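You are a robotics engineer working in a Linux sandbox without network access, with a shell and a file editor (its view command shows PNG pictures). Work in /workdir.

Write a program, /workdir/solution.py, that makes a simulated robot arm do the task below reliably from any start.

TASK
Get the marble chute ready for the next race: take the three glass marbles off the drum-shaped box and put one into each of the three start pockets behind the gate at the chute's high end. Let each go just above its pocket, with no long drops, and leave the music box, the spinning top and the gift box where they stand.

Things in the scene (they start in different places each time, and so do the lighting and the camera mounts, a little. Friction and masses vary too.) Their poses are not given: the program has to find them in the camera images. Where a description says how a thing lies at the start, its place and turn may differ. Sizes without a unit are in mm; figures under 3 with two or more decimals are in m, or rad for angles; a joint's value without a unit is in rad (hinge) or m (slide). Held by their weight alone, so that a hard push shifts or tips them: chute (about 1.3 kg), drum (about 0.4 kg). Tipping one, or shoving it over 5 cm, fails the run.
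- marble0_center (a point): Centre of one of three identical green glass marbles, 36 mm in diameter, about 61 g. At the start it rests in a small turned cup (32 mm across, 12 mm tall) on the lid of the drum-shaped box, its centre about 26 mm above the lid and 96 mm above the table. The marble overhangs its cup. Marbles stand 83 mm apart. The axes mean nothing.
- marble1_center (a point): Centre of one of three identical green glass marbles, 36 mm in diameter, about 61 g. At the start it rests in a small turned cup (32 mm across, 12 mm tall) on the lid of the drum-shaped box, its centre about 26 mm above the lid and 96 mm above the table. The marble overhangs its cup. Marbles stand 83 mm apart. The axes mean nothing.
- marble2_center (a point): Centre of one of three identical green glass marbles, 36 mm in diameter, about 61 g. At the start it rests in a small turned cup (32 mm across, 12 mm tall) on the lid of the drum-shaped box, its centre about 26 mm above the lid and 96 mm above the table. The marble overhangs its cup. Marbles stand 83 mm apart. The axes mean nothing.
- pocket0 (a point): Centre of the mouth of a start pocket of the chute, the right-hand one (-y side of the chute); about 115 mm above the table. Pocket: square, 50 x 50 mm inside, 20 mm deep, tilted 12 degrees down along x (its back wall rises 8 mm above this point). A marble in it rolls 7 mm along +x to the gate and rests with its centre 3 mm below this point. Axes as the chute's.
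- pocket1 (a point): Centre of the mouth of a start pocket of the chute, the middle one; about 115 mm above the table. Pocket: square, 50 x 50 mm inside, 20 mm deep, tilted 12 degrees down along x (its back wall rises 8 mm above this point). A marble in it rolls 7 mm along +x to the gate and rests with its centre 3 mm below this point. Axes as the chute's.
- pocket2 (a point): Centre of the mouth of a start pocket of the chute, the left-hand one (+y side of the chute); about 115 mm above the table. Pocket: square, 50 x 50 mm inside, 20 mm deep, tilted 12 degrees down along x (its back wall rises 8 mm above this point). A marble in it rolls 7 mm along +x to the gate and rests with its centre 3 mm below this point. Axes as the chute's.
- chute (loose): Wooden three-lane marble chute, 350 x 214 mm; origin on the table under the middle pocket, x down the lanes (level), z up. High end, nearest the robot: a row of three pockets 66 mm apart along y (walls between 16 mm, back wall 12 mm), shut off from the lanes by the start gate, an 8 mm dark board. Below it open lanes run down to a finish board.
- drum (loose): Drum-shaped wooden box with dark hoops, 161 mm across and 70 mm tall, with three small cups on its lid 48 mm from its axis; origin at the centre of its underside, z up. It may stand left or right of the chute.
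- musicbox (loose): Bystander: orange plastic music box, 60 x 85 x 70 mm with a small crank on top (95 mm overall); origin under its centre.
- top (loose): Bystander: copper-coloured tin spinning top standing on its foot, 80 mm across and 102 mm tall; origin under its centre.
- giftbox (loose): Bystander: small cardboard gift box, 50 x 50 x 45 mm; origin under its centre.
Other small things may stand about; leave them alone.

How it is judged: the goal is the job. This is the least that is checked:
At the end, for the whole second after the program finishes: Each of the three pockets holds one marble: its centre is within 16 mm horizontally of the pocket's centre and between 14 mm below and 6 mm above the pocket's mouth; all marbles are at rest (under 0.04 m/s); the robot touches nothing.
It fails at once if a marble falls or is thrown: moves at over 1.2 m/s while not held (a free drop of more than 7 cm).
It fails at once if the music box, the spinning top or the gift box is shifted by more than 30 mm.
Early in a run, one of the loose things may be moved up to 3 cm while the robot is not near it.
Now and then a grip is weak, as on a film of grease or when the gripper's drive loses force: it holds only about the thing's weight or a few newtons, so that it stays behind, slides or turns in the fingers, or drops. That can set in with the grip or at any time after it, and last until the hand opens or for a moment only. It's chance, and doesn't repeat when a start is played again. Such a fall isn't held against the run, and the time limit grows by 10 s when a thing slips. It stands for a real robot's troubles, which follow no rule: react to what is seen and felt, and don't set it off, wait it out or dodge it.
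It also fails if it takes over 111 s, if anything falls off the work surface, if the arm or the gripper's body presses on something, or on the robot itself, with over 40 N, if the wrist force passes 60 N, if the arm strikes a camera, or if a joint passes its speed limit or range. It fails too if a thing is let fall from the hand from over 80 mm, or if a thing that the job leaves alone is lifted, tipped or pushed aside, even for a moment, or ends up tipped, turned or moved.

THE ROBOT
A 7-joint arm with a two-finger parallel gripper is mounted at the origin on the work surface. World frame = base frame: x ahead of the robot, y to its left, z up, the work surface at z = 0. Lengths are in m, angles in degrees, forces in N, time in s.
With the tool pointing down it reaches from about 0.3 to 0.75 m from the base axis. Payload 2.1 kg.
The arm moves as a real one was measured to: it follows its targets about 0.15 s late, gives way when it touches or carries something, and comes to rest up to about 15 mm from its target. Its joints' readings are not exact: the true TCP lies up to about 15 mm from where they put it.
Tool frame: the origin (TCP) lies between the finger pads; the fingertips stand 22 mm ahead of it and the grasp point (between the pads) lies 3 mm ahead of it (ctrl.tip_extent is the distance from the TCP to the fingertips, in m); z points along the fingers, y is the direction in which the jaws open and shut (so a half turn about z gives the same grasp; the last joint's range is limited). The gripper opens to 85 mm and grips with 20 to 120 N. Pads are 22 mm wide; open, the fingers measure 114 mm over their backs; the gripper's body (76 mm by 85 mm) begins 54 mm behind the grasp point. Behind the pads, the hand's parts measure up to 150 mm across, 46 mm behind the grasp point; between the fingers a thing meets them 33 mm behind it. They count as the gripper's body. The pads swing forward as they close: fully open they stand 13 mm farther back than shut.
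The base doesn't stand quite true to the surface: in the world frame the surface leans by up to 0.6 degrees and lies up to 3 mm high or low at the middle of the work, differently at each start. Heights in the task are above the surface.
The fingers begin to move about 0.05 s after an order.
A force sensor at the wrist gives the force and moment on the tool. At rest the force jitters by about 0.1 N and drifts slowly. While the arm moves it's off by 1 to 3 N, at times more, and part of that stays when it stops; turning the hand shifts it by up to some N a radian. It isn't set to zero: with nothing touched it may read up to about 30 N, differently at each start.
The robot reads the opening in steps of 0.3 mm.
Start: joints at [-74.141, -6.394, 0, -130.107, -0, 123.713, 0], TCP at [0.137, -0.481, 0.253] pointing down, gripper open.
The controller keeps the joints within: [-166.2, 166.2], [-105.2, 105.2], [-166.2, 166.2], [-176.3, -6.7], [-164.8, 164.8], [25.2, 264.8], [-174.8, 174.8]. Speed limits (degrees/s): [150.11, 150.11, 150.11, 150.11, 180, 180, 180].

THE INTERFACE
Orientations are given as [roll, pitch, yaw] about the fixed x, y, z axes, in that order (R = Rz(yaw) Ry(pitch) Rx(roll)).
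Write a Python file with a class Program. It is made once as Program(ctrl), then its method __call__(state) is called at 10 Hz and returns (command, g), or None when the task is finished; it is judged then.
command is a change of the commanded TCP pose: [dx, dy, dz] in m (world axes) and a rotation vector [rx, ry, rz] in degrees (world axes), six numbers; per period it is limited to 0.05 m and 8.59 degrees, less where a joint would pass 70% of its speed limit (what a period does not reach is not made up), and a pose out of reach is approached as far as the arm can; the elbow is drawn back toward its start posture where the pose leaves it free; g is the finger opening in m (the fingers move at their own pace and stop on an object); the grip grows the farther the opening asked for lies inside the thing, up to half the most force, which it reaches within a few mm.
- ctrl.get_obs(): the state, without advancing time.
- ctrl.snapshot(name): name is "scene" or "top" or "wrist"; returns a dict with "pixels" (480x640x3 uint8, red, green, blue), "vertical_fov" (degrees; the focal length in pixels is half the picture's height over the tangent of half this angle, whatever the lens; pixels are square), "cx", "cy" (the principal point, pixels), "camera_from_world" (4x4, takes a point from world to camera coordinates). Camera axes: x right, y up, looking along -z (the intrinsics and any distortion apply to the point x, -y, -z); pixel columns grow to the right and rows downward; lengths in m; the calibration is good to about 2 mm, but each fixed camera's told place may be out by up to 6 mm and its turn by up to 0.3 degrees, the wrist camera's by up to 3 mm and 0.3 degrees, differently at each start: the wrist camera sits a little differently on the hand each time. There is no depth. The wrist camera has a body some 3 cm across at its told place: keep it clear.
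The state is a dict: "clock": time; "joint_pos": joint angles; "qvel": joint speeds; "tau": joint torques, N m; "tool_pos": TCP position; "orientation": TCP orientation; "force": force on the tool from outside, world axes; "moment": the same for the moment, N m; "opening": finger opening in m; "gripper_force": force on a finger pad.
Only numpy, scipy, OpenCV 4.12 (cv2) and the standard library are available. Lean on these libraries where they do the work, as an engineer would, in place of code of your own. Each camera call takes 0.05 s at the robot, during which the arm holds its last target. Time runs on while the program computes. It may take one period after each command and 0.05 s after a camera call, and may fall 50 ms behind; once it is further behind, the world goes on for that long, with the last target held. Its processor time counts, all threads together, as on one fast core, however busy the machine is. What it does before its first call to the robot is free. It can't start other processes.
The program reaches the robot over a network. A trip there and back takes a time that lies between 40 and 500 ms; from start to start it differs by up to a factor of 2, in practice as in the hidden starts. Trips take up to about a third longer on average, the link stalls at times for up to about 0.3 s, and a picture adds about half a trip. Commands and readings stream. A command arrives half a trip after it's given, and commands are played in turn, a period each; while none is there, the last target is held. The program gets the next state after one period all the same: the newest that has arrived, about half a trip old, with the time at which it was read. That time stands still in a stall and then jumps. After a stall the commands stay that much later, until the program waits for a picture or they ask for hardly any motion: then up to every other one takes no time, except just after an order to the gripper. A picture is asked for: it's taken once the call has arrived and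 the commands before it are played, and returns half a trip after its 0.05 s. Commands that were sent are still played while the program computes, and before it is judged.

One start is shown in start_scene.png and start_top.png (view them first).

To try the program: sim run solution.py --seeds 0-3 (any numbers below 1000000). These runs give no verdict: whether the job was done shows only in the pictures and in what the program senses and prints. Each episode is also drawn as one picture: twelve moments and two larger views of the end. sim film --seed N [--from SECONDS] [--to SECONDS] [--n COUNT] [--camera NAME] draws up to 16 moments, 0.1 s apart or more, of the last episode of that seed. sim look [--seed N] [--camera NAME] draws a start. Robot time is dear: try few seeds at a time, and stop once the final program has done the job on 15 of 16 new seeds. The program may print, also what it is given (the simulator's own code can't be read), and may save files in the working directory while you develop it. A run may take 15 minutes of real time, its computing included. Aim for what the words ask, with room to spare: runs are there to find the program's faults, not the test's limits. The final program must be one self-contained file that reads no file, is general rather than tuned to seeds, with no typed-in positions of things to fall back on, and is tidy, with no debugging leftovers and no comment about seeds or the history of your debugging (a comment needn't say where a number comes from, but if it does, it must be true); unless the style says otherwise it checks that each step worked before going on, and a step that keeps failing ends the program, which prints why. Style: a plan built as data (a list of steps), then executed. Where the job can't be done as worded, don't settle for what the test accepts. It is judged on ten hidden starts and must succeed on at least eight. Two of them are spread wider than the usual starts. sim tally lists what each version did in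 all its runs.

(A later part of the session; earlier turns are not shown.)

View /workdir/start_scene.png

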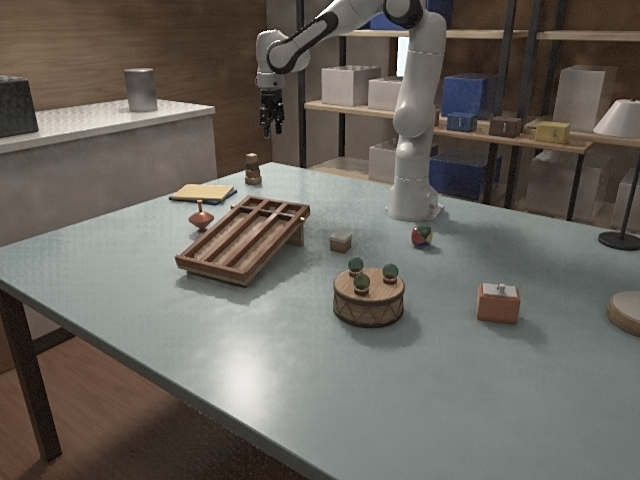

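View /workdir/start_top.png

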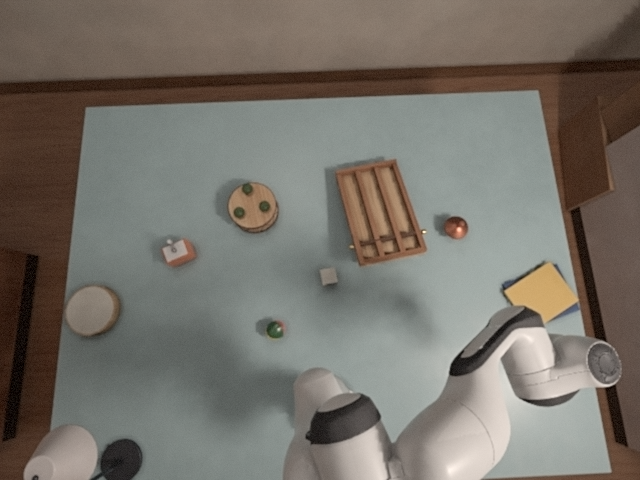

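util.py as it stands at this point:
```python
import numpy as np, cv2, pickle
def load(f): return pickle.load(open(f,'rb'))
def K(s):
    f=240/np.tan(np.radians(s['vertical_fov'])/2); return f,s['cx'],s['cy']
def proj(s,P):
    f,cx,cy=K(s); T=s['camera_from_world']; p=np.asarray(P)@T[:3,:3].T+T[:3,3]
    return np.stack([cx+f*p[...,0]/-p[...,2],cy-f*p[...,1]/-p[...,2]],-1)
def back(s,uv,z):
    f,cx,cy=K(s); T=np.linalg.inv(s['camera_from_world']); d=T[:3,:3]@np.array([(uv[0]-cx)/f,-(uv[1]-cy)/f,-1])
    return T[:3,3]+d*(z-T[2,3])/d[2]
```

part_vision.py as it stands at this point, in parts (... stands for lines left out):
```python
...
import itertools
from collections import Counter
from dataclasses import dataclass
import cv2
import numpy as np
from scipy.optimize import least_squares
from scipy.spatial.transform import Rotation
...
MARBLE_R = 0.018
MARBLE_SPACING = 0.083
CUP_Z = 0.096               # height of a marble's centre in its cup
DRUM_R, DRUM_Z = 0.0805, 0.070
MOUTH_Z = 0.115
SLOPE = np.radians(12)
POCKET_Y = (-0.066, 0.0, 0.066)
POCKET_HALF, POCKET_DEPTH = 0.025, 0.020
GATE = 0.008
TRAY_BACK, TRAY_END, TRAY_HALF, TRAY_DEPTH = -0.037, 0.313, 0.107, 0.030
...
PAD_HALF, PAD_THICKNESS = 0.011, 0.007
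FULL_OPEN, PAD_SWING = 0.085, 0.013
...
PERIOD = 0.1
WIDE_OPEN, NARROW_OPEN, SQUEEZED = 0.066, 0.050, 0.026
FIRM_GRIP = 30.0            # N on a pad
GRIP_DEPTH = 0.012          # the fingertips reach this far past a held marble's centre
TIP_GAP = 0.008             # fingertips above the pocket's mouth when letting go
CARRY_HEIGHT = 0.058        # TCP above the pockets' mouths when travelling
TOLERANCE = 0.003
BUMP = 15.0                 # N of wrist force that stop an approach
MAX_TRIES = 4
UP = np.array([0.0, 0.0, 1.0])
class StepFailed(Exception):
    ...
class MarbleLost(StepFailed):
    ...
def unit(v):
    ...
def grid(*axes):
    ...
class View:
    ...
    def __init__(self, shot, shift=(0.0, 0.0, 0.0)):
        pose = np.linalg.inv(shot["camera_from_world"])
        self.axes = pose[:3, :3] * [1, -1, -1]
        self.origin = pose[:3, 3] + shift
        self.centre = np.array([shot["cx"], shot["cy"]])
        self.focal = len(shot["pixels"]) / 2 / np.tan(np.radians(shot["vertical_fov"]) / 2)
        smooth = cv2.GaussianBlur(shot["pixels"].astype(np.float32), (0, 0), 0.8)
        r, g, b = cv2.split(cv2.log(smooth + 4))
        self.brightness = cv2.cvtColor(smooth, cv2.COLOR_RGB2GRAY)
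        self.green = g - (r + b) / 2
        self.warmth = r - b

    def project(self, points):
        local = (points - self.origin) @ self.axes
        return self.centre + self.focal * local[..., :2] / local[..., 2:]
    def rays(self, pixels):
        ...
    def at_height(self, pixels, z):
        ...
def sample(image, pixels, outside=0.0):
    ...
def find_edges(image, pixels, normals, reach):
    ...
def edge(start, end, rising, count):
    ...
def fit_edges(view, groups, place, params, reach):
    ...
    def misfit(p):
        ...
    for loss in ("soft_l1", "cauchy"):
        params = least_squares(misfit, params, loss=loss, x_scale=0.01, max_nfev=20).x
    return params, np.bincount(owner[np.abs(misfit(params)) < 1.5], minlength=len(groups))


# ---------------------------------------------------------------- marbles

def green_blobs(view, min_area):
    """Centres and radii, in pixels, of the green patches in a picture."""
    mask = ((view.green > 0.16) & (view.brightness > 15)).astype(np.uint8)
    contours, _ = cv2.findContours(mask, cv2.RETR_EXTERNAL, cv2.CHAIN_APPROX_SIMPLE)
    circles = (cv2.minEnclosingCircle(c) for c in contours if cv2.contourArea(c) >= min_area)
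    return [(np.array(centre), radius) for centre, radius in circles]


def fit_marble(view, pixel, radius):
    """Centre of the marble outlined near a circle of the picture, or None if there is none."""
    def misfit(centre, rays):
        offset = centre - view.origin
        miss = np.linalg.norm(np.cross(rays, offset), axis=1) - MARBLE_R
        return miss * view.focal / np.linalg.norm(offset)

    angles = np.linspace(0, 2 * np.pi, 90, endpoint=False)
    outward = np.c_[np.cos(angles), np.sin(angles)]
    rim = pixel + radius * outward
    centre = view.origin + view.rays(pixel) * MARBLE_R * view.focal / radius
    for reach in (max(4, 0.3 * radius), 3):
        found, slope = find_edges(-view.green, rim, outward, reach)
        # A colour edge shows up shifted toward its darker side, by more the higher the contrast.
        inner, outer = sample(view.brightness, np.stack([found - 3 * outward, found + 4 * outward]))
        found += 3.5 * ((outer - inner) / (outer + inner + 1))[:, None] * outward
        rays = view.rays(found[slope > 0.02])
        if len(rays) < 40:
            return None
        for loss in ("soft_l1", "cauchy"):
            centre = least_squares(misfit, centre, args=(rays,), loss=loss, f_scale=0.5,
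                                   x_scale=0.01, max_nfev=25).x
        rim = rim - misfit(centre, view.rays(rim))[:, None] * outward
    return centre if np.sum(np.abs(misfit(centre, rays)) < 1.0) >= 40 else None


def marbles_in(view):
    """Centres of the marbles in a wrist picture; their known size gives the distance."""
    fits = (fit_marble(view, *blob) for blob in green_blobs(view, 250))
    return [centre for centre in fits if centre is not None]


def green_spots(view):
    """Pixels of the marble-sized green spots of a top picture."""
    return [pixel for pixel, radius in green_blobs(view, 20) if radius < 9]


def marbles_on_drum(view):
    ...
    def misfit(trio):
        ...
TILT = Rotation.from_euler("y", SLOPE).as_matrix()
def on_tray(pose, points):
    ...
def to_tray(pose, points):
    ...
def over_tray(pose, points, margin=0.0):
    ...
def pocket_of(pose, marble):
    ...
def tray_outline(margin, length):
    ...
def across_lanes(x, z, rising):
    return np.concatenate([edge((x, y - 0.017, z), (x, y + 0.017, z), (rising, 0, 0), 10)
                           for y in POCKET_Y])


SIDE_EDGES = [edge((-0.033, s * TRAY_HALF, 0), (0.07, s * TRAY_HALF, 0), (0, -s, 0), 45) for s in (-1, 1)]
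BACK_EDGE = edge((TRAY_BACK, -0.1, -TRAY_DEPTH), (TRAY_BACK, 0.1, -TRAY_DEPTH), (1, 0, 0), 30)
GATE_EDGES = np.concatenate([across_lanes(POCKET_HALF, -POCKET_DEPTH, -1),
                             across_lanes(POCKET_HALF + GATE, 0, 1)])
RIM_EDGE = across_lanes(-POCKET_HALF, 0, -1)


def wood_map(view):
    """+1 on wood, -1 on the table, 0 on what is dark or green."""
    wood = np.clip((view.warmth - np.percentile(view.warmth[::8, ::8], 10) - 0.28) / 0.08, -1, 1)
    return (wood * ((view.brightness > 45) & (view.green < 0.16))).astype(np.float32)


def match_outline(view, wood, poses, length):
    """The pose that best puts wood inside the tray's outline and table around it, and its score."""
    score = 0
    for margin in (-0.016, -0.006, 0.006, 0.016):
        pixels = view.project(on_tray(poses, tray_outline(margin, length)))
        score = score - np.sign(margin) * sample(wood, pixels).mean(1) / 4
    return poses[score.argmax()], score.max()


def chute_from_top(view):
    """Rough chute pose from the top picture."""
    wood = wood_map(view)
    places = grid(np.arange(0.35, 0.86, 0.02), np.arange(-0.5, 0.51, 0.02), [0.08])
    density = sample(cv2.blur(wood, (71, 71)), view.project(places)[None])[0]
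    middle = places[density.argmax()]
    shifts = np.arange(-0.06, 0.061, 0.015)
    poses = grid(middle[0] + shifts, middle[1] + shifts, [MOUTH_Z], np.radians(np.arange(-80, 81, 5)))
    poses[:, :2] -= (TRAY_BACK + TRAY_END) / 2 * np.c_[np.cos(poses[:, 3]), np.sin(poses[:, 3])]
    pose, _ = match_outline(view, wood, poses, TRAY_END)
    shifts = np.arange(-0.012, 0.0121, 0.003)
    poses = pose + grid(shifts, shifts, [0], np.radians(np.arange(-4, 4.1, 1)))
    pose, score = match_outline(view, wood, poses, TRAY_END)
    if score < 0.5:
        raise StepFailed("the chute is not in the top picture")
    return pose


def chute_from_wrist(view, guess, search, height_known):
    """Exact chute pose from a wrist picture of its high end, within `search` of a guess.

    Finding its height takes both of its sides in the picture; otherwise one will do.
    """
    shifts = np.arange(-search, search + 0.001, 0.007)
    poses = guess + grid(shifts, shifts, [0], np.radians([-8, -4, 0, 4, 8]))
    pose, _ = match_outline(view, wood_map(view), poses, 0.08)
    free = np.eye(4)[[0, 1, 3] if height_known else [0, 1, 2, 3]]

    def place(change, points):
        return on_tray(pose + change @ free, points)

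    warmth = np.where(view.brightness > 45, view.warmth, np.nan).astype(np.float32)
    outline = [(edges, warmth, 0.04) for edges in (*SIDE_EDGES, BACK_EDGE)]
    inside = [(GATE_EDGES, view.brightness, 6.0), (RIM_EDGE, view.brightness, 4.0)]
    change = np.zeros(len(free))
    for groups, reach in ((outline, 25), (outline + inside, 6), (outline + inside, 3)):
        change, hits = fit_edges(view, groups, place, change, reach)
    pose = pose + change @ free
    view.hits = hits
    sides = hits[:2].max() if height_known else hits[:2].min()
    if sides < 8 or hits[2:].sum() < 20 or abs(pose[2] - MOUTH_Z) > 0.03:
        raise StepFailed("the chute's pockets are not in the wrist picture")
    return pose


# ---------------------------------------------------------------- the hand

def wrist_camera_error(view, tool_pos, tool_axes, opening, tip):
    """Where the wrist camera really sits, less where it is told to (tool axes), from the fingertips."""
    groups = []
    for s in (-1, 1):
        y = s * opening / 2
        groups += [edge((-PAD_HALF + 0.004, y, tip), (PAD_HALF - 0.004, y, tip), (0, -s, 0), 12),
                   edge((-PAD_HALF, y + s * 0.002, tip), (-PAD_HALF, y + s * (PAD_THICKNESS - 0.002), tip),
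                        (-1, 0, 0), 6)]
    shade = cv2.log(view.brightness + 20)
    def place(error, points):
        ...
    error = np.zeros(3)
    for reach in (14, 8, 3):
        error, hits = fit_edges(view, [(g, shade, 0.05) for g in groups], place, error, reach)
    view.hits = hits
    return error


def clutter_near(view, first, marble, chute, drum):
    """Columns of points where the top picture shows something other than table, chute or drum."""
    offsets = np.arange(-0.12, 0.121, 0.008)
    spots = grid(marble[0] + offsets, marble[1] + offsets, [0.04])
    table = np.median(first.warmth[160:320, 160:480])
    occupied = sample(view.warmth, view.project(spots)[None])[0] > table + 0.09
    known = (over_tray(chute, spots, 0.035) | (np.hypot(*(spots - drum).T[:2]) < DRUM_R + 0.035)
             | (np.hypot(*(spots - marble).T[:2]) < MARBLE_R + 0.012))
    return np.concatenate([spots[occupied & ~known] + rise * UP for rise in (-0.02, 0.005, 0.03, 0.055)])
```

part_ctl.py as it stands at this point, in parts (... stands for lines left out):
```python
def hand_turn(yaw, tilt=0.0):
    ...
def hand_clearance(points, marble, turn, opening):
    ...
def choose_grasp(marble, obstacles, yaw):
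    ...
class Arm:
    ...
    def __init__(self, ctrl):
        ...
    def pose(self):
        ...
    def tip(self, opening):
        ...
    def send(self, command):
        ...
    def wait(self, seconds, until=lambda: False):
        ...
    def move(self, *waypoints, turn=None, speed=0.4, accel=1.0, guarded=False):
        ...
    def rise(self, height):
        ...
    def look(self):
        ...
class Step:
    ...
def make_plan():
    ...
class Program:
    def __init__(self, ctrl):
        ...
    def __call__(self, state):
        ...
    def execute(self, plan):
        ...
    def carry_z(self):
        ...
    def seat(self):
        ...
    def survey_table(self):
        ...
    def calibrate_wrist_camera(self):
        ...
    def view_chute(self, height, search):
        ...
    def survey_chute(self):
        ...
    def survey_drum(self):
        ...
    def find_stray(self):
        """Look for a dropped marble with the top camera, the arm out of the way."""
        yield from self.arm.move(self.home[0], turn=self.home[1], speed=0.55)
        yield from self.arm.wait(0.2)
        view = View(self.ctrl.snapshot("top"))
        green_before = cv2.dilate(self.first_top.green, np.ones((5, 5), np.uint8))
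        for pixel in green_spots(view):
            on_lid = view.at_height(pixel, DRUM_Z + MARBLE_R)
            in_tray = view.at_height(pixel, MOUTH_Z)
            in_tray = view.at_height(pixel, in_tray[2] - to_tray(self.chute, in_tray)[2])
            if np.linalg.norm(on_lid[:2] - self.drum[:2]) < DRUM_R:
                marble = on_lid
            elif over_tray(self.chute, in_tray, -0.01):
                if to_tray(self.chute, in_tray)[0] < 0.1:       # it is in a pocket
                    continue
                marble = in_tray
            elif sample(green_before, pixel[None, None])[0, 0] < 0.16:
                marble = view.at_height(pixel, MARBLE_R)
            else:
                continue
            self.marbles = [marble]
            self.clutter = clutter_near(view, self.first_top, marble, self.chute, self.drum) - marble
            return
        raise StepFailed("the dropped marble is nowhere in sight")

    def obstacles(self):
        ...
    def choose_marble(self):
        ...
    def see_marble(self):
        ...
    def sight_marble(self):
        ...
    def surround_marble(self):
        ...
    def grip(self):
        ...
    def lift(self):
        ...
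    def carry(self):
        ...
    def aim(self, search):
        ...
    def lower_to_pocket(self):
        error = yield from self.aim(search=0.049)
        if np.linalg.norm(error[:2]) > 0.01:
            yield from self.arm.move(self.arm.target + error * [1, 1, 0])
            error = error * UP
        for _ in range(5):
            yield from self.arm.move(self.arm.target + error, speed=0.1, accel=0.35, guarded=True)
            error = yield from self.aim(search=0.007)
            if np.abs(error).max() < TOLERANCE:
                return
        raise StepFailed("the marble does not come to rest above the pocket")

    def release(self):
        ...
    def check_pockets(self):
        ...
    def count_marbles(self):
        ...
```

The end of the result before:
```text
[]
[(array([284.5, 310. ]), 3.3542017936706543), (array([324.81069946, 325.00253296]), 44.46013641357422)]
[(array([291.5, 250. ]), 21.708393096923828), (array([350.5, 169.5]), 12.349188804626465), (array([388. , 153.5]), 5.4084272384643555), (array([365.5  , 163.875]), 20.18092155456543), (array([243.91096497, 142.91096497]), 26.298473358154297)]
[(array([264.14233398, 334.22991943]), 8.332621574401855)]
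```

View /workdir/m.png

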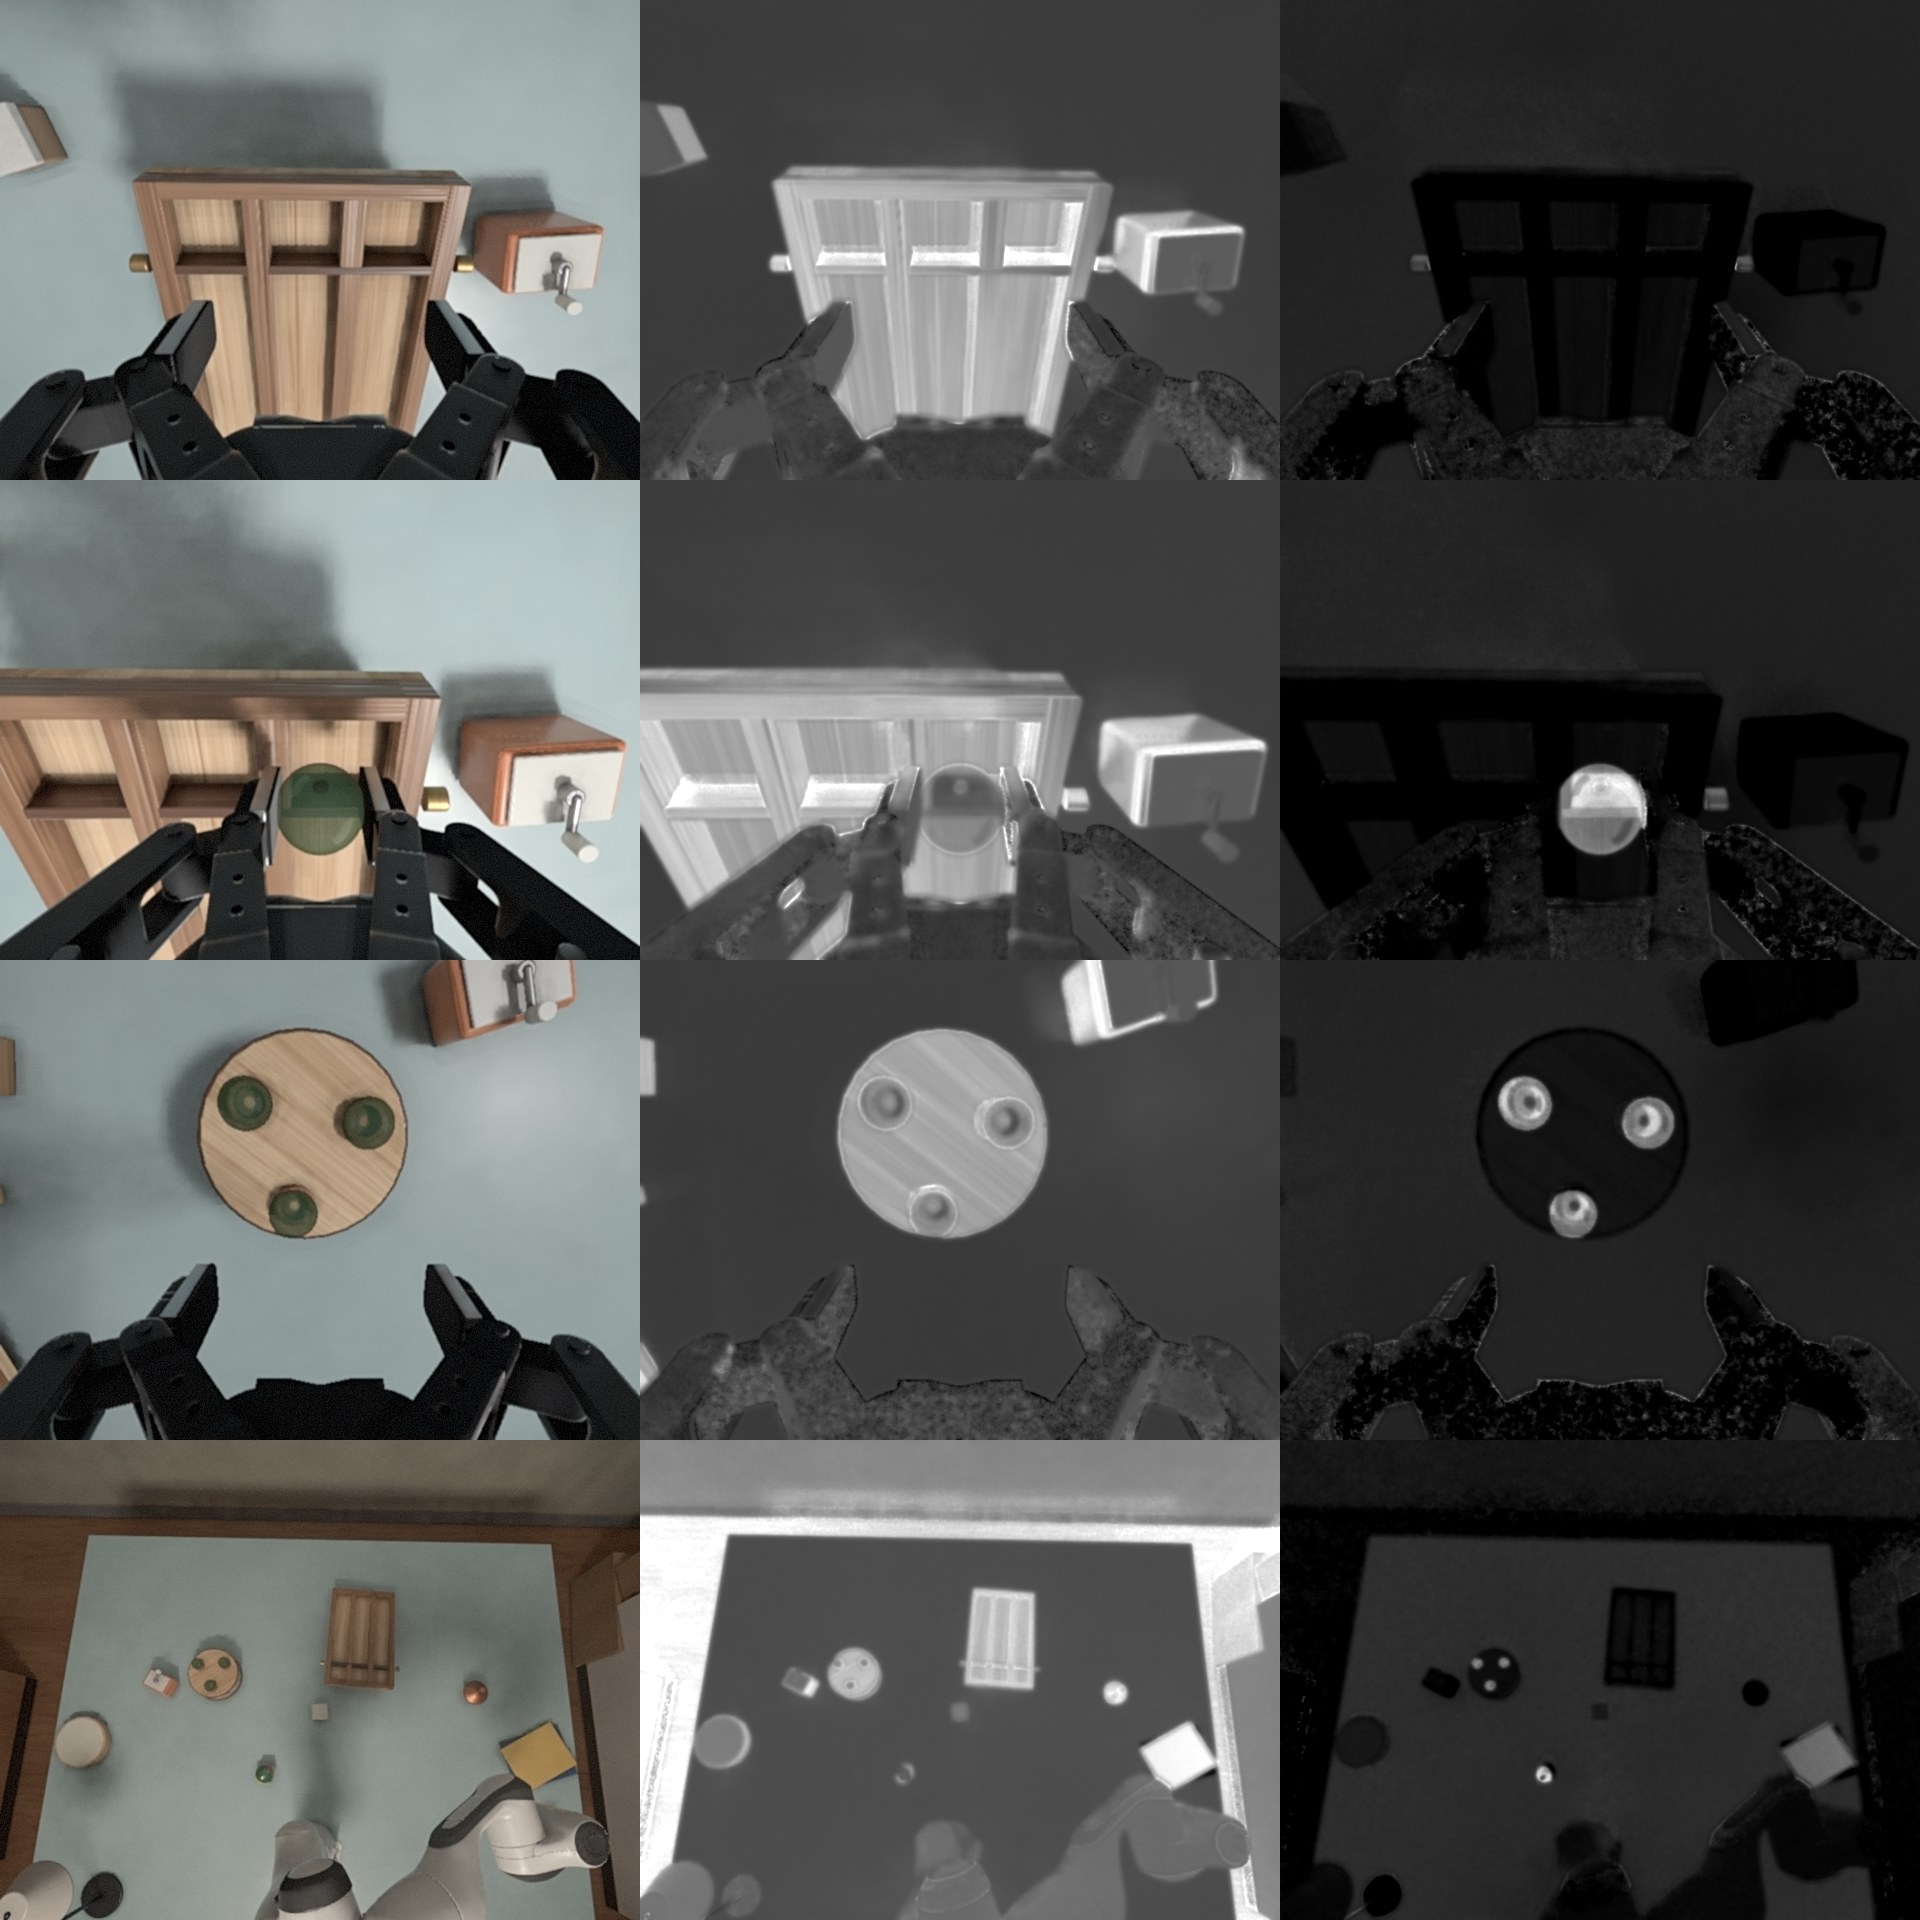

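```bash
cd /workdir; python - <<'E'
s=open('part_vision.py').read()
s=s.replace('''        r, g, b = cv2.split(cv2.log(smooth + 4))
        self.brightness = cv2.cvtColor(smooth, cv2.COLOR_RGB2GRAY)
        self.green = g - (r + b) / 2
        self.warmth = r - b
''','''        r, g, b = cv2.split(cv2.log(smooth + 4))
        self.brightness = cv2.cvtColor(smooth, cv2.COLOR_RGB2GRAY)
        # Colours are measured from the table's, which is the coolest large, bright area.
        colours = np.stack([g - (r + b) / 2, r - b], -1)
        bright = colours[::4, ::4][self.brightness[::4, ::4] > 60]
        table = np.median(bright[bright[:, 1] <= np.percentile(bright[:, 1], 30)], 0)
        self.green, self.warmth = cv2.split(colours - table)
''')
a=s.index('def green_blobs'); b=s.index('def fit_marble')
s=s[:a]+'''def green_blobs(view):
    """Centres and radii, in pixels, of the green patches in a wrist picture."""
    mask = ((view.green > 0.05) & (view.warmth < 0.65) & (view.brightness > 20)).astype(np.uint8)
    mask = cv2.morphologyEx(mask, cv2.MORPH_OPEN, cv2.getStructuringElement(cv2.MORPH_ELLIPSE, (7, 7)))
    contours, _ = cv2.findContours(mask, cv2.RETR_EXTERNAL, cv2.CHAIN_APPROX_SIMPLE)
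    circles = (cv2.minEnclosingCircle(c) for c in contours if cv2.contourArea(c) > 400)
    return [(np.array(centre), radius) for centre, radius in circles]


'''+s[b:]
s=s.replace("green_blobs(view, 250)","green_blobs(view)")
s=s.replace('''    return [pixel for pixel, radius in green_blobs(view, 20) if radius < 9]
''','''    spot = cv2.GaussianBlur(view.green, (0, 0), 2.5)
    rise = spot - cv2.GaussianBlur(view.green, (0, 0), 7)
    peak = rise == cv2.dilate(rise, np.ones((11, 11), np.uint8))
    found = peak & (rise > 0.03) & (spot > 0.03) & (view.warmth < 0.55) & (view.brightness > 20)
    return np.argwhere(found)[:, ::-1].astype(float)
''')
s=s.replace('''    wood = np.clip((view.warmth - np.percentile(view.warmth[::8, ::8], 10) - 0.28) / 0.08, -1, 1)
    return (wood * ((view.brightness > 45) & (view.green < 0.16))).astype(np.float32)''','''    wood = np.clip((view.warmth - 0.22) / 0.08, -1, 1)
    return (wood * ((view.brightness > 35) & (view.green < 0.06))).astype(np.float32)''')
a=s.index('def chute_from_wrist'); b=s.index('# ---------------------------------------------------------------- the hand')
s=s[:a]+'''def chute_from_wrist(view, guess, search, height_known):
    """Exact chute pose from a wrist picture of its high end, within `search` of a guess.

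    Finding its height takes both of its sides in the picture; otherwise one will do.
    """
    wood = wood_map(view)
    shifts = np.arange(-search, search + 0.001, 0.007)
    pose, _ = match_outline(view, wood, guess + grid(shifts, shifts, [0], np.radians([-8, -4, 0, 4, 8])), 0.08)
    shifts = np.arange(-0.009, 0.0091, 0.003)
    heights = [0] if height_known else np.arange(-0.02, 0.021, 0.005)
    pose, _ = match_outline(view, wood, pose + grid(shifts, shifts, heights, np.radians([-3, -1.5, 0, 1.5, 3])), 0.08)
    free = np.eye(4)[[0, 1, 3] if height_known else [0, 1, 2, 3]]

    def place(change, points):
        return on_tray(pose + change @ free, points)

    change = np.zeros(len(free))
    # Capping the warmth hides the edges within the wood while the search is still wide.
    for cap, inner, reach in ((0.25, 0, 16), (0.25, 2, 6), (0.5, 2, 3)):
        warmth = np.where(view.brightness > 30, np.minimum(view.warmth, cap), np.nan).astype(np.float32)
        groups = [(edges, warmth, 0.03) for edges in (*SIDE_EDGES, BACK_EDGE)]
        groups += [(GATE_EDGES, view.brightness, 6.0), (RIM_EDGE, view.brightness, 4.0)][:inner]
        change, hits = fit_edges(view, groups, place, change, reach)
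    pose = pose + change @ free
    view.hits = hits
    right, left, back, gate, rim = hits
    sides = max(right, left) if height_known else min(right, left)
    if sides < 10 or back < 12 or gate + rim < 10 or abs(pose[2] - MOUTH_Z) > 0.025:
        raise StepFailed("the chute's pockets are not in the wrist picture")
    return pose


'''+s[b:]
s=s.replace('''    table = np.median(first.warmth[160:320, 160:480])
''','').replace("> table + 0.09","> 0.09").replace("clutter_near(view, first, marble","clutter_near(view, marble")
open('part_vision.py','w').write(s)
s=open('part_ctl.py').read()
s=s.replace("clutter_near(view, self.first_top, marble","clutter_near(view, marble").replace("[0, 0] < 0.16","[0, 0] < 0.04")
open('part_ctl.py','w').write(s)
E
cat > t5.py <<'E'
from util import load
from part_vision import *
import glob,sys,time
np.set_printoptions(precision=1,suppress=True,linewidth=220)
for f in (sys.argv[1:] and [f'data/run_{a}.pkl' for a in sys.argv[1:]]) or sorted(glob.glob('data/run_*.pkl')):
    h,p=load(f); print(f); ch=None; known=False
    for i,s in enumerate(p):
        v=View(s)
        if s['name']=='top':
            sp=green_spots(v); rise=cv2.GaussianBlur(v.green,(0,0),2.5)-cv2.GaussianBlur(v.green,(0,0),7)
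            print('  top',[(int(a),int(b),int(1000*rise[int(b),int(a)])) for a,b in sp])
            if ch is None:
                ch=chute_from_top(v); print('  ',ch*[1000,1000,1000,57.3],np.array(marbles_on_drum(v)).ravel()*1000)
            continue
        st=s['st']; m=marbles_in(v); out=f"  {i} {len(green_blobs(v))} z{np.array([a[2] for a in m])*1000}"
        if np.linalg.norm(st['tool_pos'][:2]-ch[:2])<.13:
            try:
                hk=st['opening']<.055 or (known and 'b27' in f or known and '27e' in f)
                t=time.process_time();ch=chute_from_wrist(v,ch,.049 if known else .07,hk); known=True; out+=f" {ch*[1000,1000,1000,57.3]} {v.hits} {time.process_time()-t:.2f} {[pocket_of(ch,a) for a in m]}"
            except StepFailed: out+=f' FAIL {v.hits}'
        print(out)
E
python t5.py
```

```text
data/run_27e864.pkl
  top [(379, 240, 116), (356, 251, 120), (378, 266, 127), (275, 338, 154)]
   [415.7 253.3 115.   13. ] [ 485.5 -187.1   96.   453.2 -112.8   96.   403.3 -178.2   96. ]
  1 1 z[]
  2 0 z[] [451.5 226.5 117.3  13.4] [38 32 30 33 22] 0.04 []
  3 3 z[97.8 95.3 97.7]
  4 3 z[98.8 96.4 98.3]
  5 3 z[97.5 97.9 98.9]
  6 3 z[99.5 97.9 99.1]
  7 1 z[170.8] [446.8 228.3 117.3  13.8] [26  1 30 28 28] 0.03 [None]
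  8 1 z[134.5] FAIL [ 4  0 28 11  7]
  9 1 z[110.6] [447.2 227.6 117.3  13.7] [28  2 30 37 30] 0.02 [0]
  10 2 z[97.3 95.9]
  11 1 z[97.7]
  12 1 z[97.7]
  13 2 z[171.2 112.6] [449.3 228.2 117.3  13.8] [31 37 30 28 29] 0.02 [None, 0]
  14 2 z[136.4 113.5] [448.6 229.3 117.3  13.8] [27  8 30 12 23] 0.03 [None, 0]
  15 2 z[136.9 113.4] [448.8 229.3 117.3  13.8] [31 11 30 11 20] 0.03 [None, 0]
  16 2 z[109.9 112.2] [449.7 227.5 117.3  13.7] [28 40 30 32 30] 0.02 [1, 0]
  17 1 z[97.7]
  18 1 z[98.6]
  19 1 z[98.4]
  20 3 z[171.8 112.4 114. ] [451.6 229.4 117.3  13.9] [ 0 21 30 17 25] 0.03 [None, 1, 0]
  21 3 z[136.9 113.  114.5] FAIL [0 0 0 0 0]
  22 3 z[136.7 112.8 114.4] [451.2 230.7 117.3  14. ] [ 0 20 27  9 18] 0.02 [None, 1, 0]
  23 3 z[111.7 112.  113.5] [452.2 229.  117.3  13.7] [ 3 37 30 21 18] 0.02 [2, 1, 0]
  24 3 z[111.7 111.8 113.4] [452.2 229.  117.3  13.6] [ 2 39 30 21 17] 0.02 [2, 1, 0]
data/run_4a3749.pkl
  top [(379, 229, 96), (395, 249, 102), (369, 253, 104), (268, 325, 147)]
   [434.5 282.  115.    3. ] [ 525.2 -174.3   96.   465.5 -227.9   96.   445.6 -147.8   96. ]
  1 0 z[]
  2 0 z[] [463.5 275.6 115.9   2.5] [40 32 26 34  0] 0.04 []
  3 3 z[95.9 98.4 98. ]
  4 3 z[95.8 96.1 96.2]
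  5 2 z[96.2]
  6 2 z[96.3]
  7 3 z[96.2 96.5 96.5]
  8 2 z[96.2]
  9 2 z[96.3]
  10 1 z[144.8] [463.4 278.4 115.9   3.1] [ 0 24 16 28  1] 0.03 [None]
  11 1 z[132.1] FAIL [0 0 0 0 0]
  12 1 z[144.5] [459.9 278.6 115.9   2.8] [21  0 26 27  1] 0.03 [None]
  13 1 z[130.9] FAIL [0 0 0 0 0]
  14 1 z[144.7] [463.9 278.7 115.9   3. ] [ 0 26 17 28  0] 0.03 [None]
  15 1 z[131.4] [463.5 279.2 115.9   3.3] [ 0 20 14 17  3] 0.03 [None]
  16 1 z[125.2] FAIL [ 0  5 14  9  2]
  17 1 z[125.1] FAIL [ 0  4  3 20  2]
  18 1 z[125.2] FAIL [0 0 0 0 0]
data/run_b27cc9.pkl
  top [(204, 207, 126), (186, 226, 128), (211, 230, 133), (269, 337, 159)]
   [ 604.7 -276.3  115.   -14. ] [612.7 347.3  96.  551.8 400.7  96.  536.8 321.7  96. ]
  1 1 z[]
  2 0 z[] [ 596.4 -291.5  119.3  -13.5] [39 39 30 27 26] 0.04 []
  3 3 z[104.8 102.1 102.3]
  4 3 z[103.8 102.3 101.5]
  5 2 z[103.2 103.1]
  6 2 z[103.4 103.3]
  7 1 z[172.2] [ 597.  -306.7  119.3  -12.9] [ 0 32 30 24 29] 0.03 [None]
  8 1 z[137.8] FAIL [ 0  5 28 17 26]
  9 1 z[138.2] FAIL [ 0  7 28 13 26]
  10 1 z[113.9] [ 596.9 -304.7  119.3  -13. ] [31  0 30 29 30] 0.03 [0]
  11 2 z[104.7 101.9]
  12 2 z[105.1 102.3]
  13 2 z[105.4 102.5]
  14 2 z[174.1 116.2] [ 599.3 -305.9  119.3  -13. ] [36 37 30 29 27] 0.03 [None, 0]
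  15 2 z[138.6 117. ] FAIL [10 20 20  1  0]
  16 2 z[115.1 115.7] [ 598.1 -309.6  119.3  -12.5] [39 39 30 28 29] 0.03 [0, 1]
  17 1 z[103.6]
  18 1 z[104.4]
  19 1 z[104.6]
  20 3 z[171.8 118.  118.4] [ 601.1 -307.5  119.3  -12.1] [ 0 24 30 15 27] 0.03 [None, 0, 1]
  21 3 z[118.3 118.9 136.3] FAIL [0 0 0 0 0]
  22 3 z[118.5 137.5 118.8] FAIL [0 0 0 0 0]
  23 3 z[117.2 114.9 117.5] [ 599.5 -313.1  119.3  -12.4] [28  0 30 18 28] 0.02 [0, 2, 1]
  24 3 z[117.2 114.4 117.2] [ 600.5 -308.6  119.3  -12.4] [ 0 32 30 22 26] 0.02 [0, 2, 1]
data/run_ccd68a.pkl
  top [(245, 205, 141), (258, 226, 149), (231, 227, 145), (261, 326, 123), (269, 332, 101)]
   [ 593.1 -105.   115.   -12. ] [589.8 253.   96.  523.4 202.6  96.  513.1 287.9  96. ]
  1 1 z[]
  2 0 z[] [ 618.8 -128.3  116.4  -11.4] [40 35 30 27 27] 0.04 []
  3 3 z[93.3 96.7 95.9]
  4 2 z[95.9 95.8]
  5 3 z[97.5 96.9]
  6 3 z[97.7 97.1]
  7 1 z[167.5] [ 616.1 -124.1  116.4  -11. ] [24  0 30 22 24] 0.03 [None]
  8 1 z[139.2] [ 616.2 -123.4  116.4  -10.9] [20  0 29 10 24] 0.03 [None]
  9 1 z[113.2] [ 617.8 -127.7  116.4  -11.4] [40 39 30 19 30] 0.03 [0]
  10 2 z[95.5 96.4]
  11 2 z[97.3 97.2]
  12 2 z[97.4 97.2]
  13 2 z[168.5 114.1] [ 618.  -126.1  116.4  -11.1] [30 35 30 19 25] 0.03 [None, 0]
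  14 2 z[138.3 115.3] FAIL [27  9  7  6  0]
  15 2 z[113.2 110.2] [ 617.6 -127.7  116.5  -11.4] [39 39 30 22 30] 0.03 [0, 1]
  16 1 z[97.2]
  17 1 z[98.4]
  18 3 z[167.4 116.2 113.6] [ 620.6 -124.9  116.5  -10.9] [ 0 28 30  8 30] 0.03 [None, 0, 1]
  19 3 z[115.9 115.  140.5] [ 618.6 -136.1  116.5  -10.8] [ 0 12 27  6 23] 0.02 [0, 1, None]
  20 3 z[138.2 115.8 114.5] [ 620.7 -124.2  116.5  -10.9] [ 0 20 28  5 26] 0.03 [None, 0, 1]
  21 3 z[113.1 110.4 110.7] [ 617.5 -127.8  116.5  -11.4] [39 40 30 13 30] 0.04 [0, 1, 2]
data/run_d37414.pkl
  top [(223, 222, 78), (197, 223, 74), (209, 245, 77), (260, 332, 94), (267, 337, 94)]
   [ 523.5 -140.   115.    -3. ] [550.3 288.1  96.  545.  369.6  96.  475.6 325.7  96. ]
  top [(223, 222, 78), (197, 223, 73), (209, 245, 79), (260, 332, 96), (267, 337, 95)]
  top [(223, 222, 79), (197, 223, 73), (209, 245, 76), (260, 332, 96), (267, 337, 94)]
  top [(223, 222, 78), (197, 223, 73), (209, 245, 80), (260, 332, 94), (267, 337, 94)]
data/run_e51b06.pkl
  top [(420, 220, 124), (405, 240, 127), (431, 244, 130)]
   [436.1 195.  115.   -8. ] [ 585.5 -301.6   96.   515.7 -257.7   96.   511.  -338.6   96. ]
  1 1 z[]
  2 0 z[] [430.6 182.9 119.   -7.2] [39 40 30 32  7] 0.05 []
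  3 3 z[100.6 100.   99.5]
  4 3 z[100.   97.2  98.4]
  5 2 z[98.5]
  6 2 z[-18.3  98.5]
  7 1 z[168.4] [432.2 185.7 119.   -7.1] [ 1 22 27 24  4] 0.03 [None]
  8 1 z[138.7] [431.6 186.7 119.   -6.8] [ 0 20 22 18  1] 0.03 [None]
  9 1 z[139.8] FAIL [0 0 0 0 0]
  10 1 z[115.] [430.  184.3 119.   -7. ] [39 39 30 28  4] 0.04 [2]
  11 2 z[100.2  99.3]
  12 2 z[99.9 99.2]
  13 2 z[170.4 116. ] [429.8 185.9 119.   -7.1] [35 34 28 29  4] 0.03 [None, 2]
  14 2 z[139.  118.2] FAIL [32 18 15  5  1]
  15 2 z[115.6 116.5] [430.  184.4 119.   -7.1] [39 39 30 28  6] 0.04 [2, 1]
  16 1 z[97.]
  17 1 z[97.9]
  18 3 z[171.5 114.8 116.8] [427.3 186.1 119.   -7. ] [21 20 23 18 11] 0.03 [None, 2, 1]
  19 3 z[140.5 115.3 117.8] FAIL [0 0 0 0 0]
  20 3 z[116.1 117.1 115.9] [429.9 184.5 119.   -7.1] [39 38 28 28  5] 0.04 [2, 1, 0]
data/run_e8261e.pkl
  top [(379, 179, 101), (359, 193, 111), (383, 202, 101), (278, 339, 148)]
   [435.5 160.  115.   -6. ] [ 669.  -222.5   96.   628.3 -152.7   96.   590.4 -225.    96. ]
  1 1 z[]
  2 0 z[] [439.1 154.7 115.3  -5.6] [31 40 30 31 30] 0.04 []
  3 3 z[94.2 96.3 96.5]
  4 2 z[95.6 95.9]
  5 3 z[95.8 96.6]
  6 1 z[162.7] [414.4 169.6 115.3  -5.5] [28 39 30 26  7] 0.03 [None]
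  7 1 z[134.2] [414.7 171.2 115.3  -5.4] [ 0 20 28 10  1] 0.02 [None]
  8 1 z[111.3] [413.3 168.9 115.   -5.6] [24 40 30 26 30] 0.03 [2]
  9 2 z[93.5 93.8]
  10 1 z[94.9]
  11 2 z[165.3 112. ] [413.1 170.2 115.   -5.4] [19 37 30 26  7] 0.02 [None, 2]
  12 2 z[135.8 113.7] [413.  171.3 115.   -5.4] [29 31 30  4  6] 0.03 [None, 2]
  13 2 z[111.4 110.4] [413.2 169.  115.   -5.6] [22 40 30 26 30] 0.03 [2, 1]
  14 1 z[94.3]
  15 1 z[95.1]
  16 3 z[167.7 111.5 110.8] [411.1 170.2 115.   -5.5] [20 18 30 27 12] 0.02 [None, 2, 1]
  17 3 z[136.9 111.8 111.9] FAIL [0 0 0 0 0]
  18 3 z[111.3 110.6 109.4] [413.2 169.  115.   -5.5] [23 39 30 28 29] 0.03 [2, 1, 0]
data/run_f28ed3.pkl
  top [(235, 217, 88), (215, 235, 84), (241, 242, 91), (275, 341, 132)]
   [ 536.1 -139.   115.   -12. ] [601.4 250.2  96.  547.9 315.7  96.  517.2 234.4  96. ]
  top [(235, 218, 89), (215, 235, 88), (241, 242, 91), (276, 340, 127)]
  2 0 z[]
  3 0 z[] [ 547.3 -143.4  114.1  -11.4] [40 40 30 45  9] 0.04 []
  4 3 z[99.9 98.4 99.6]
  5 3 z[ 98.9  96.6 100.4]
  6 3 z[ 99.6  96.6 100.9]
  7 3 z[ 99.3  97.  100.8]
```

```bash
cd /workdir; python - <<'E'
s=open('part_vision.py').read()
s=s.replace('''    for margin in (-0.016, -0.006, 0.006, 0.016):
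        pixels = view.project(on_tray(poses, tray_outline(margin, length)))
        score = score - np.sign(margin) * sample(wood, pixels).mean(1) / 4
''','''    for margin in (-0.014, -0.004, 0.004, 0.014):
        agree = -np.sign(margin) * sample(wood, view.project(on_tray(poses, tray_outline(margin, length))))
        score = score + np.minimum(agree, 3 * agree).mean(1) / 4
''').replace("if score < 0.5:","if score < 0.0:\n        print(score)").replace("    if score < 0.0:\n        print(score)","    view.score = score\n    if score < -0.2:")
s=s.replace("RIM_EDGE = across_lanes(-POCKET_HALF, 0, -1)","RIM_EDGE = across_lanes(-POCKET_HALF, 0, 1)")
a=s.index('def chute_from_wrist'); b=s.index('# ---------------------------------------------------------------- the hand')
s=s[:a]+'''def fit_chute(view, start, height_known):
    """Chute pose fitted to the picture's edges from a nearby pose, and the hits on each edge."""
    free = np.eye(4)[[0, 1, 3] if height_known else [0, 1, 2, 3]]

    def place(change, points):
        return on_tray(start + change @ free, points)

    change = np.zeros(len(free))
    inner = [(GATE_EDGES, view.brightness, 6.0), (RIM_EDGE, view.green, 0.004)]
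    # Capping the warmth hides the edges within the wood while the search is still wide.
    for cap, extra, reach in ((0.25, [], 20), (0.25, inner, 6), (0.5, inner, 3)):
        warmth = np.where(view.brightness > 30, np.minimum(view.warmth, cap), np.nan).astype(np.float32)
        outline = [(edges, warmth, 0.03) for edges in (*SIDE_EDGES, BACK_EDGE)]
        change, hits = fit_edges(view, outline + extra, place, change, reach)
    return start + change @ free, hits


def chute_from_wrist(view, guess, search, height_known):
    """Exact chute pose from a wrist picture of its high end, within `search` of a guess.

    Finding its height takes both of its sides in the picture; otherwise one will do.
    """
    starts = [guess]
    if search:
        wood = wood_map(view)
        shifts = np.arange(-search, search + 0.001, 0.007)
        poses = guess + grid(shifts, shifts, [0], np.radians([-8, -4, 0, 4, 8]))
        starts.append(match_outline(view, wood, poses, 0.08)[0])
        shifts = np.arange(-0.009, 0.0091, 0.003)
        heights = [0] if height_known else np.arange(-0.02, 0.021, 0.005)
        poses = starts[-1] + grid(shifts, shifts, heights, np.radians([-3, -1.5, 0, 1.5, 3]))
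        starts.append(match_outline(view, wood, poses, 0.08)[0])
    pose, hits = max((fit_chute(view, start, height_known) for start in starts), key=lambda fit: fit[1].sum())
    view.hits = hits
    right, left, back, gate, rim = hits
    sides = max(right, left) if height_known else min(right, left)
    if sides < 10 or back < 10 or gate + rim < 15 or abs(pose[2] - MOUTH_Z) > 0.025:
        raise StepFailed("the chute's pockets are not in the wrist picture")
    return pose


'''+s[b:]
open('part_vision.py','w').write(s)
s=open('part_ctl.py').read()
s=s.replace("search=0.007","search=0")
open('part_ctl.py','w').write(s)
E
sed -i 's/\.049 if known else \.07/(.049 if st["tool_pos"][2]>.155 else 0) if known else .07/; s/print(.  .,ch\*/print("  ",round(v.score,2),ch*/' t5.py;  python t5.py | grep -v "z\[[0-9. -]*\]$"
```

```text
data/run_27e864.pkl
  top [(379, 240, 116), (356, 251, 120), (378, 266, 127), (275, 338, 154)]
   0.87 [415.7 253.3 115.   13. ] [ 485.5 -187.1   96.   453.2 -112.8   96.   403.3 -178.2   96. ]
  2 0 z[] [451.7 226.5 117.3  13.5] [38 32 30 33 30] 0.07 []
  7 1 z[170.8] [447.1 228.4 117.3  13.8] [27  0 30 31 26] 0.06 [None]
  8 1 z[134.5] [446.5 229.6 117.3  13.9] [20  0 28 20 22] 0.02 [None]
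  9 1 z[110.6] [447.5 227.7 117.3  13.7] [27  1 30 33 26] 0.06 [0]
  13 2 z[171.2 112.6] [449.5 228.3 117.3  13.8] [30 37 30 29 28] 0.05 [None, 0]
  14 2 z[136.4 113.5] [448.8 229.3 117.3  13.9] [25  7 30 12 26] 0.02 [None, 0]
  15 2 z[136.9 113.4] [449.  229.3 117.3  13.9] [28 11 30 11 28] 0.02 [None, 0]
  16 2 z[109.9 112.2] [450.  227.5 117.3  13.7] [29 40 30 32 28] 0.05 [1, 0]
  20 3 z[171.8 112.4 114. ] [451.7 229.4 117.3  13.9] [ 0 20 30 17 28] 0.06 [None, 1, 0]
  21 3 z[136.9 113.  114.5] [451.3 230.6 117.3  13.9] [ 0 20 28  9 26] 0.01 [None, 1, 0]
  22 3 z[136.7 112.8 114.4] [451.4 230.7 117.3  13.9] [ 0 20 27  8 23] 0.01 [None, 1, 0]
  23 3 z[111.7 112.  113.5] [452.4 229.  117.3  13.7] [ 6 38 30 24 28] 0.06 [2, 1, 0]
  24 3 z[111.7 111.8 113.4] [452.4 229.  117.3  13.7] [ 4 39 30 22 28] 0.06 [2, 1, 0]
data/run_4a3749.pkl
  top [(379, 229, 96), (395, 249, 102), (369, 253, 104), (268, 325, 147)]
   0.83 [434.5 282.  115.    3. ] [ 525.2 -174.3   96.   465.5 -227.9   96.   445.6 -147.8   96. ]
  2 0 z[] [462.9 275.5 116.1   2.3] [39 33 20 27 18] 0.08 []
  10 1 z[144.8] FAIL [ 0 23 17  6  8]
  11 1 z[132.1] [462.4 278.9 116.1   3.8] [ 0 14 25 11  5] 0.02 [None]
  12 1 z[144.5] [459.6 278.6 116.1   2.8] [21  0 25 26  7] 0.02 [None]
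  13 1 z[130.9] [459.1 279.7 116.1   2.8] [18  0 21 18  7] 0.02 [None]
  14 1 z[144.7] [463.5 278.8 116.1   3.3] [ 0 26 20 28  6] 0.02 [None]
  15 1 z[131.4] [462.9 279.2 116.1   3.6] [ 0 20 23 11  4] 0.02 [None]
  16 1 z[125.2] [463.3 280.3 116.1   3.3] [ 0 20 21 14  5] 0.02 [2]
  17 1 z[125.1] [464.1 284.  116.1   2.8] [ 0 19 22 11  7] 0.02 [2]
  18 1 z[125.2] FAIL [1 0 0 6 0]
data/run_b27cc9.pkl
  top [(204, 207, 126), (186, 226, 128), (211, 230, 133), (269, 337, 159)]
   0.63 [ 604.7 -276.3  115.   -14. ] [612.7 347.3  96.  551.8 400.7  96.  536.8 321.7  96. ]
  2 0 z[] [ 596.6 -291.6  119.3  -13.5] [39 40 30 32 29] 0.09 []
  7 1 z[172.2] [ 597.2 -306.8  119.3  -13. ] [ 0 34 30 21 26] 0.07 [None]
  8 1 z[137.8] [ 597.8 -302.7  119.3  -12.7] [19  0 27 18 24] 0.01 [None]
  9 1 z[138.2] [ 597.8 -302.7  119.3  -12.8] [20  0 28 19 19] 0.02 [None]
  10 1 z[113.9] [ 597.1 -304.8  119.3  -13. ] [31  0 30 28 24] 0.06 [0]
  14 2 z[174.1 116.2] [ 599.6 -305.9  119.3  -13. ] [36 38 30 28 27] 0.07 [None, 0]
  15 2 z[138.6 117. ] [ 599.7 -305.2  119.3  -12.9] [28 30 30 11 22] 0.02 [None, 0]
  16 2 z[115.1 115.7] [ 598.2 -309.6  119.3  -12.6] [38 39 30 29 25] 0.06 [0, 1]
  20 3 z[171.8 118.  118.4] [ 601.4 -307.5  119.3  -12.2] [ 0 24 30 17 26] 0.06 [None, 0, 1]
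  21 3 z[118.3 118.9 136.3] [ 601.8 -306.5  119.3  -12.1] [ 0 19 27  3 22] 0.02 [0, 1, None]
  22 3 z[118.5 137.5 118.8] [ 601.7 -306.6  119.3  -12.1] [ 0 20 27  0 19] 0.02 [0, None, 1]
  23 3 z[117.2 114.9 117.5] [ 600.7 -308.6  119.3  -12.3] [ 0 32 30 23 26] 0.06 [0, 2, 1]
  24 3 z[117.2 114.4 117.2] [ 600.7 -308.6  119.3  -12.4] [ 0 32 30 23 28] 0.06 [0, 2, 1]
data/run_ccd68a.pkl
  top [(245, 205, 141), (258, 226, 149), (231, 227, 145), (261, 326, 123), (269, 332, 101)]
   0.83 [ 593.1 -105.   115.   -12. ] [589.8 253.   96.  523.4 202.6  96.  513.1 287.9  96. ]
  2 0 z[] [ 619.  -128.3  116.3  -11.3] [40 35 30 33 28] 0.08 []
  7 1 z[167.5] [ 616.3 -124.2  116.3  -11. ] [24  0 30 31 23] 0.06 [None]
  8 1 z[139.2] [ 616.5 -123.5  116.3  -10.8] [20  0 29 13 22] 0.01 [None]
  9 1 z[113.2] [ 618.1 -127.8  116.4  -11.4] [39 39 30 26 26] 0.07 [0]
  13 2 z[168.5 114.1] [ 618.3 -126.2  116.4  -11. ] [30 35 30 21 26] 0.06 [None, 0]
  14 2 z[138.3 115.3] [ 618.5 -125.6  116.4  -10.9] [23 30 30  9 25] 0.02 [None, 0]
  15 2 z[113.2 110.2] [ 618.  -127.8  116.4  -11.4] [39 39 30 26 26] 0.07 [0, 1]
  18 3 z[167.4 116.2 113.6] [ 621.  -125.   116.4  -11. ] [ 0 28 30  9 26] 0.06 [None, 0, 1]
  19 3 z[115.9 115.  140.5] [ 621.2 -124.1  116.4  -10.9] [ 0 19 28  4 25] 0.02 [0, 1, None]
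  20 3 z[138.2 115.8 114.5] [ 621.  -124.3  116.4  -10.9] [ 0 20 28  4 23] 0.02 [None, 0, 1]
  21 3 z[113.1 110.4 110.7] [ 617.8 -127.9  116.5  -11.4] [39 39 30 18 27] 0.07 [0, 1, 2]
data/run_d37414.pkl
  top [(223, 222, 78), (197, 223, 74), (209, 245, 77), (260, 332, 94), (267, 337, 94)]
   0.92 [ 523. -140.  115.   -3.] [550.3 288.1  96.  545.  369.6  96.  475.6 325.7  96. ]
  top [(223, 222, 78), (197, 223, 73), (209, 245, 79), (260, 332, 96), (267, 337, 95)]
  top [(223, 222, 79), (197, 223, 73), (209, 245, 76), (260, 332, 96), (267, 337, 94)]
  top [(223, 222, 78), (197, 223, 73), (209, 245, 80), (260, 332, 94), (267, 337, 94)]
data/run_e51b06.pkl
  top [(420, 220, 124), (405, 240, 127), (431, 244, 130)]
   0.79 [433.1 195.  115.   -8. ] [ 585.5 -301.6   96.   515.7 -257.7   96.   511.  -338.6   96. ]
  2 0 z[] [430.6 182.9 119.   -7.2] [39 40 30 29 26] 0.08 []
  7 1 z[168.4] [431.9 185.9 119.   -6.8] [ 1 22 27 24 20] 0.07 [None]
  8 1 z[138.7] [431.1 186.9 119.   -6.7] [ 0 20 22 12 22] 0.02 [None]
  9 1 z[139.8] [431.4 186.9 119.   -6.7] [ 0 20 25 13 15] 0.02 [None]
  10 1 z[115.] [429.9 184.3 119.1  -7. ] [39 39 26 28 23] 0.07 [2]
  13 2 z[170.4 116. ] [429.7 186.  119.1  -7. ] [35 34 26 27 19] 0.06 [None, 2]
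  14 2 z[139.  118.2] [429.2 187.  119.1  -6.7] [23 28 23  5 17] 0.02 [None, 2]
  15 2 z[115.6 116.5] [430.  184.4 119.1  -7. ] [39 39 27 29 20] 0.07 [2, 1]
  18 3 z[171.5 114.8 116.8] [427.3 186.1 119.1  -7.1] [21 20 26 18 22] 0.05 [None, 2, 1]
  19 3 z[140.5 115.3 117.8] [427.1 187.3 119.1  -6.8] [20  6 20  7 20] 0.02 [None, 2, 1]
  20 3 z[116.1 117.1 115.9] [429.8 184.5 119.1  -7.1] [39 38 25 28 25] 0.07 [2, 1, 0]
data/run_e8261e.pkl
  top [(379, 179, 101), (359, 193, 111), (383, 202, 101), (278, 339, 148)]
   0.9 [435.5 160.  115.   -6. ] [ 669.  -222.5   96.   628.3 -152.7   96.   590.4 -225.    96. ]
  2 0 z[] [439.4 154.7 115.3  -5.6] [30 41 30 43 30] 0.08 []
  6 1 z[162.7] [414.4 169.6 115.3  -5.5] [28 39 30 26 26] 0.06 [None]
  7 1 z[134.2] [414.6 171.3 115.3  -5.4] [ 0 20 28  9  7] 0.02 [None]
  8 1 z[111.3] [413.5 168.9 114.9  -5.6] [25 40 30 31 30] 0.07 [2]
  11 2 z[165.3 112. ] [413.1 170.2 114.9  -5.5] [21 37 30 26 17] 0.06 [None, 2]
  12 2 z[135.8 113.7] FAIL [30 30 30  4 10]
  13 2 z[111.4 110.4] [413.4 169.  114.9  -5.6] [24 40 30 29 29] 0.07 [2, 1]
  16 3 z[167.7 111.5 110.8] [411.1 170.2 114.9  -5.6] [20 18 30 27 23] 0.05 [None, 2, 1]
  17 3 z[136.9 111.8 111.9] [411.  171.3 114.9  -5.4] [22  8 28 13 10] 0.01 [None, 2, 1]
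  18 3 z[111.3 110.6 109.4] [413.3 169.  114.9  -5.6] [23 40 30 31 30] 0.07 [2, 1, 0]
data/run_f28ed3.pkl
  top [(235, 217, 88), (215, 235, 84), (241, 242, 91), (275, 341, 132)]
   0.8 [ 536.1 -142.   115.   -11. ] [601.4 250.2  96.  547.9 315.7  96.  517.2 234.4  96. ]
  top [(235, 218, 89), (215, 235, 88), (241, 242, 91), (276, 340, 127)]
  3 0 z[] [ 547.2 -143.4  114.1  -11.4] [40 40 30 39 20] 0.07 []
```

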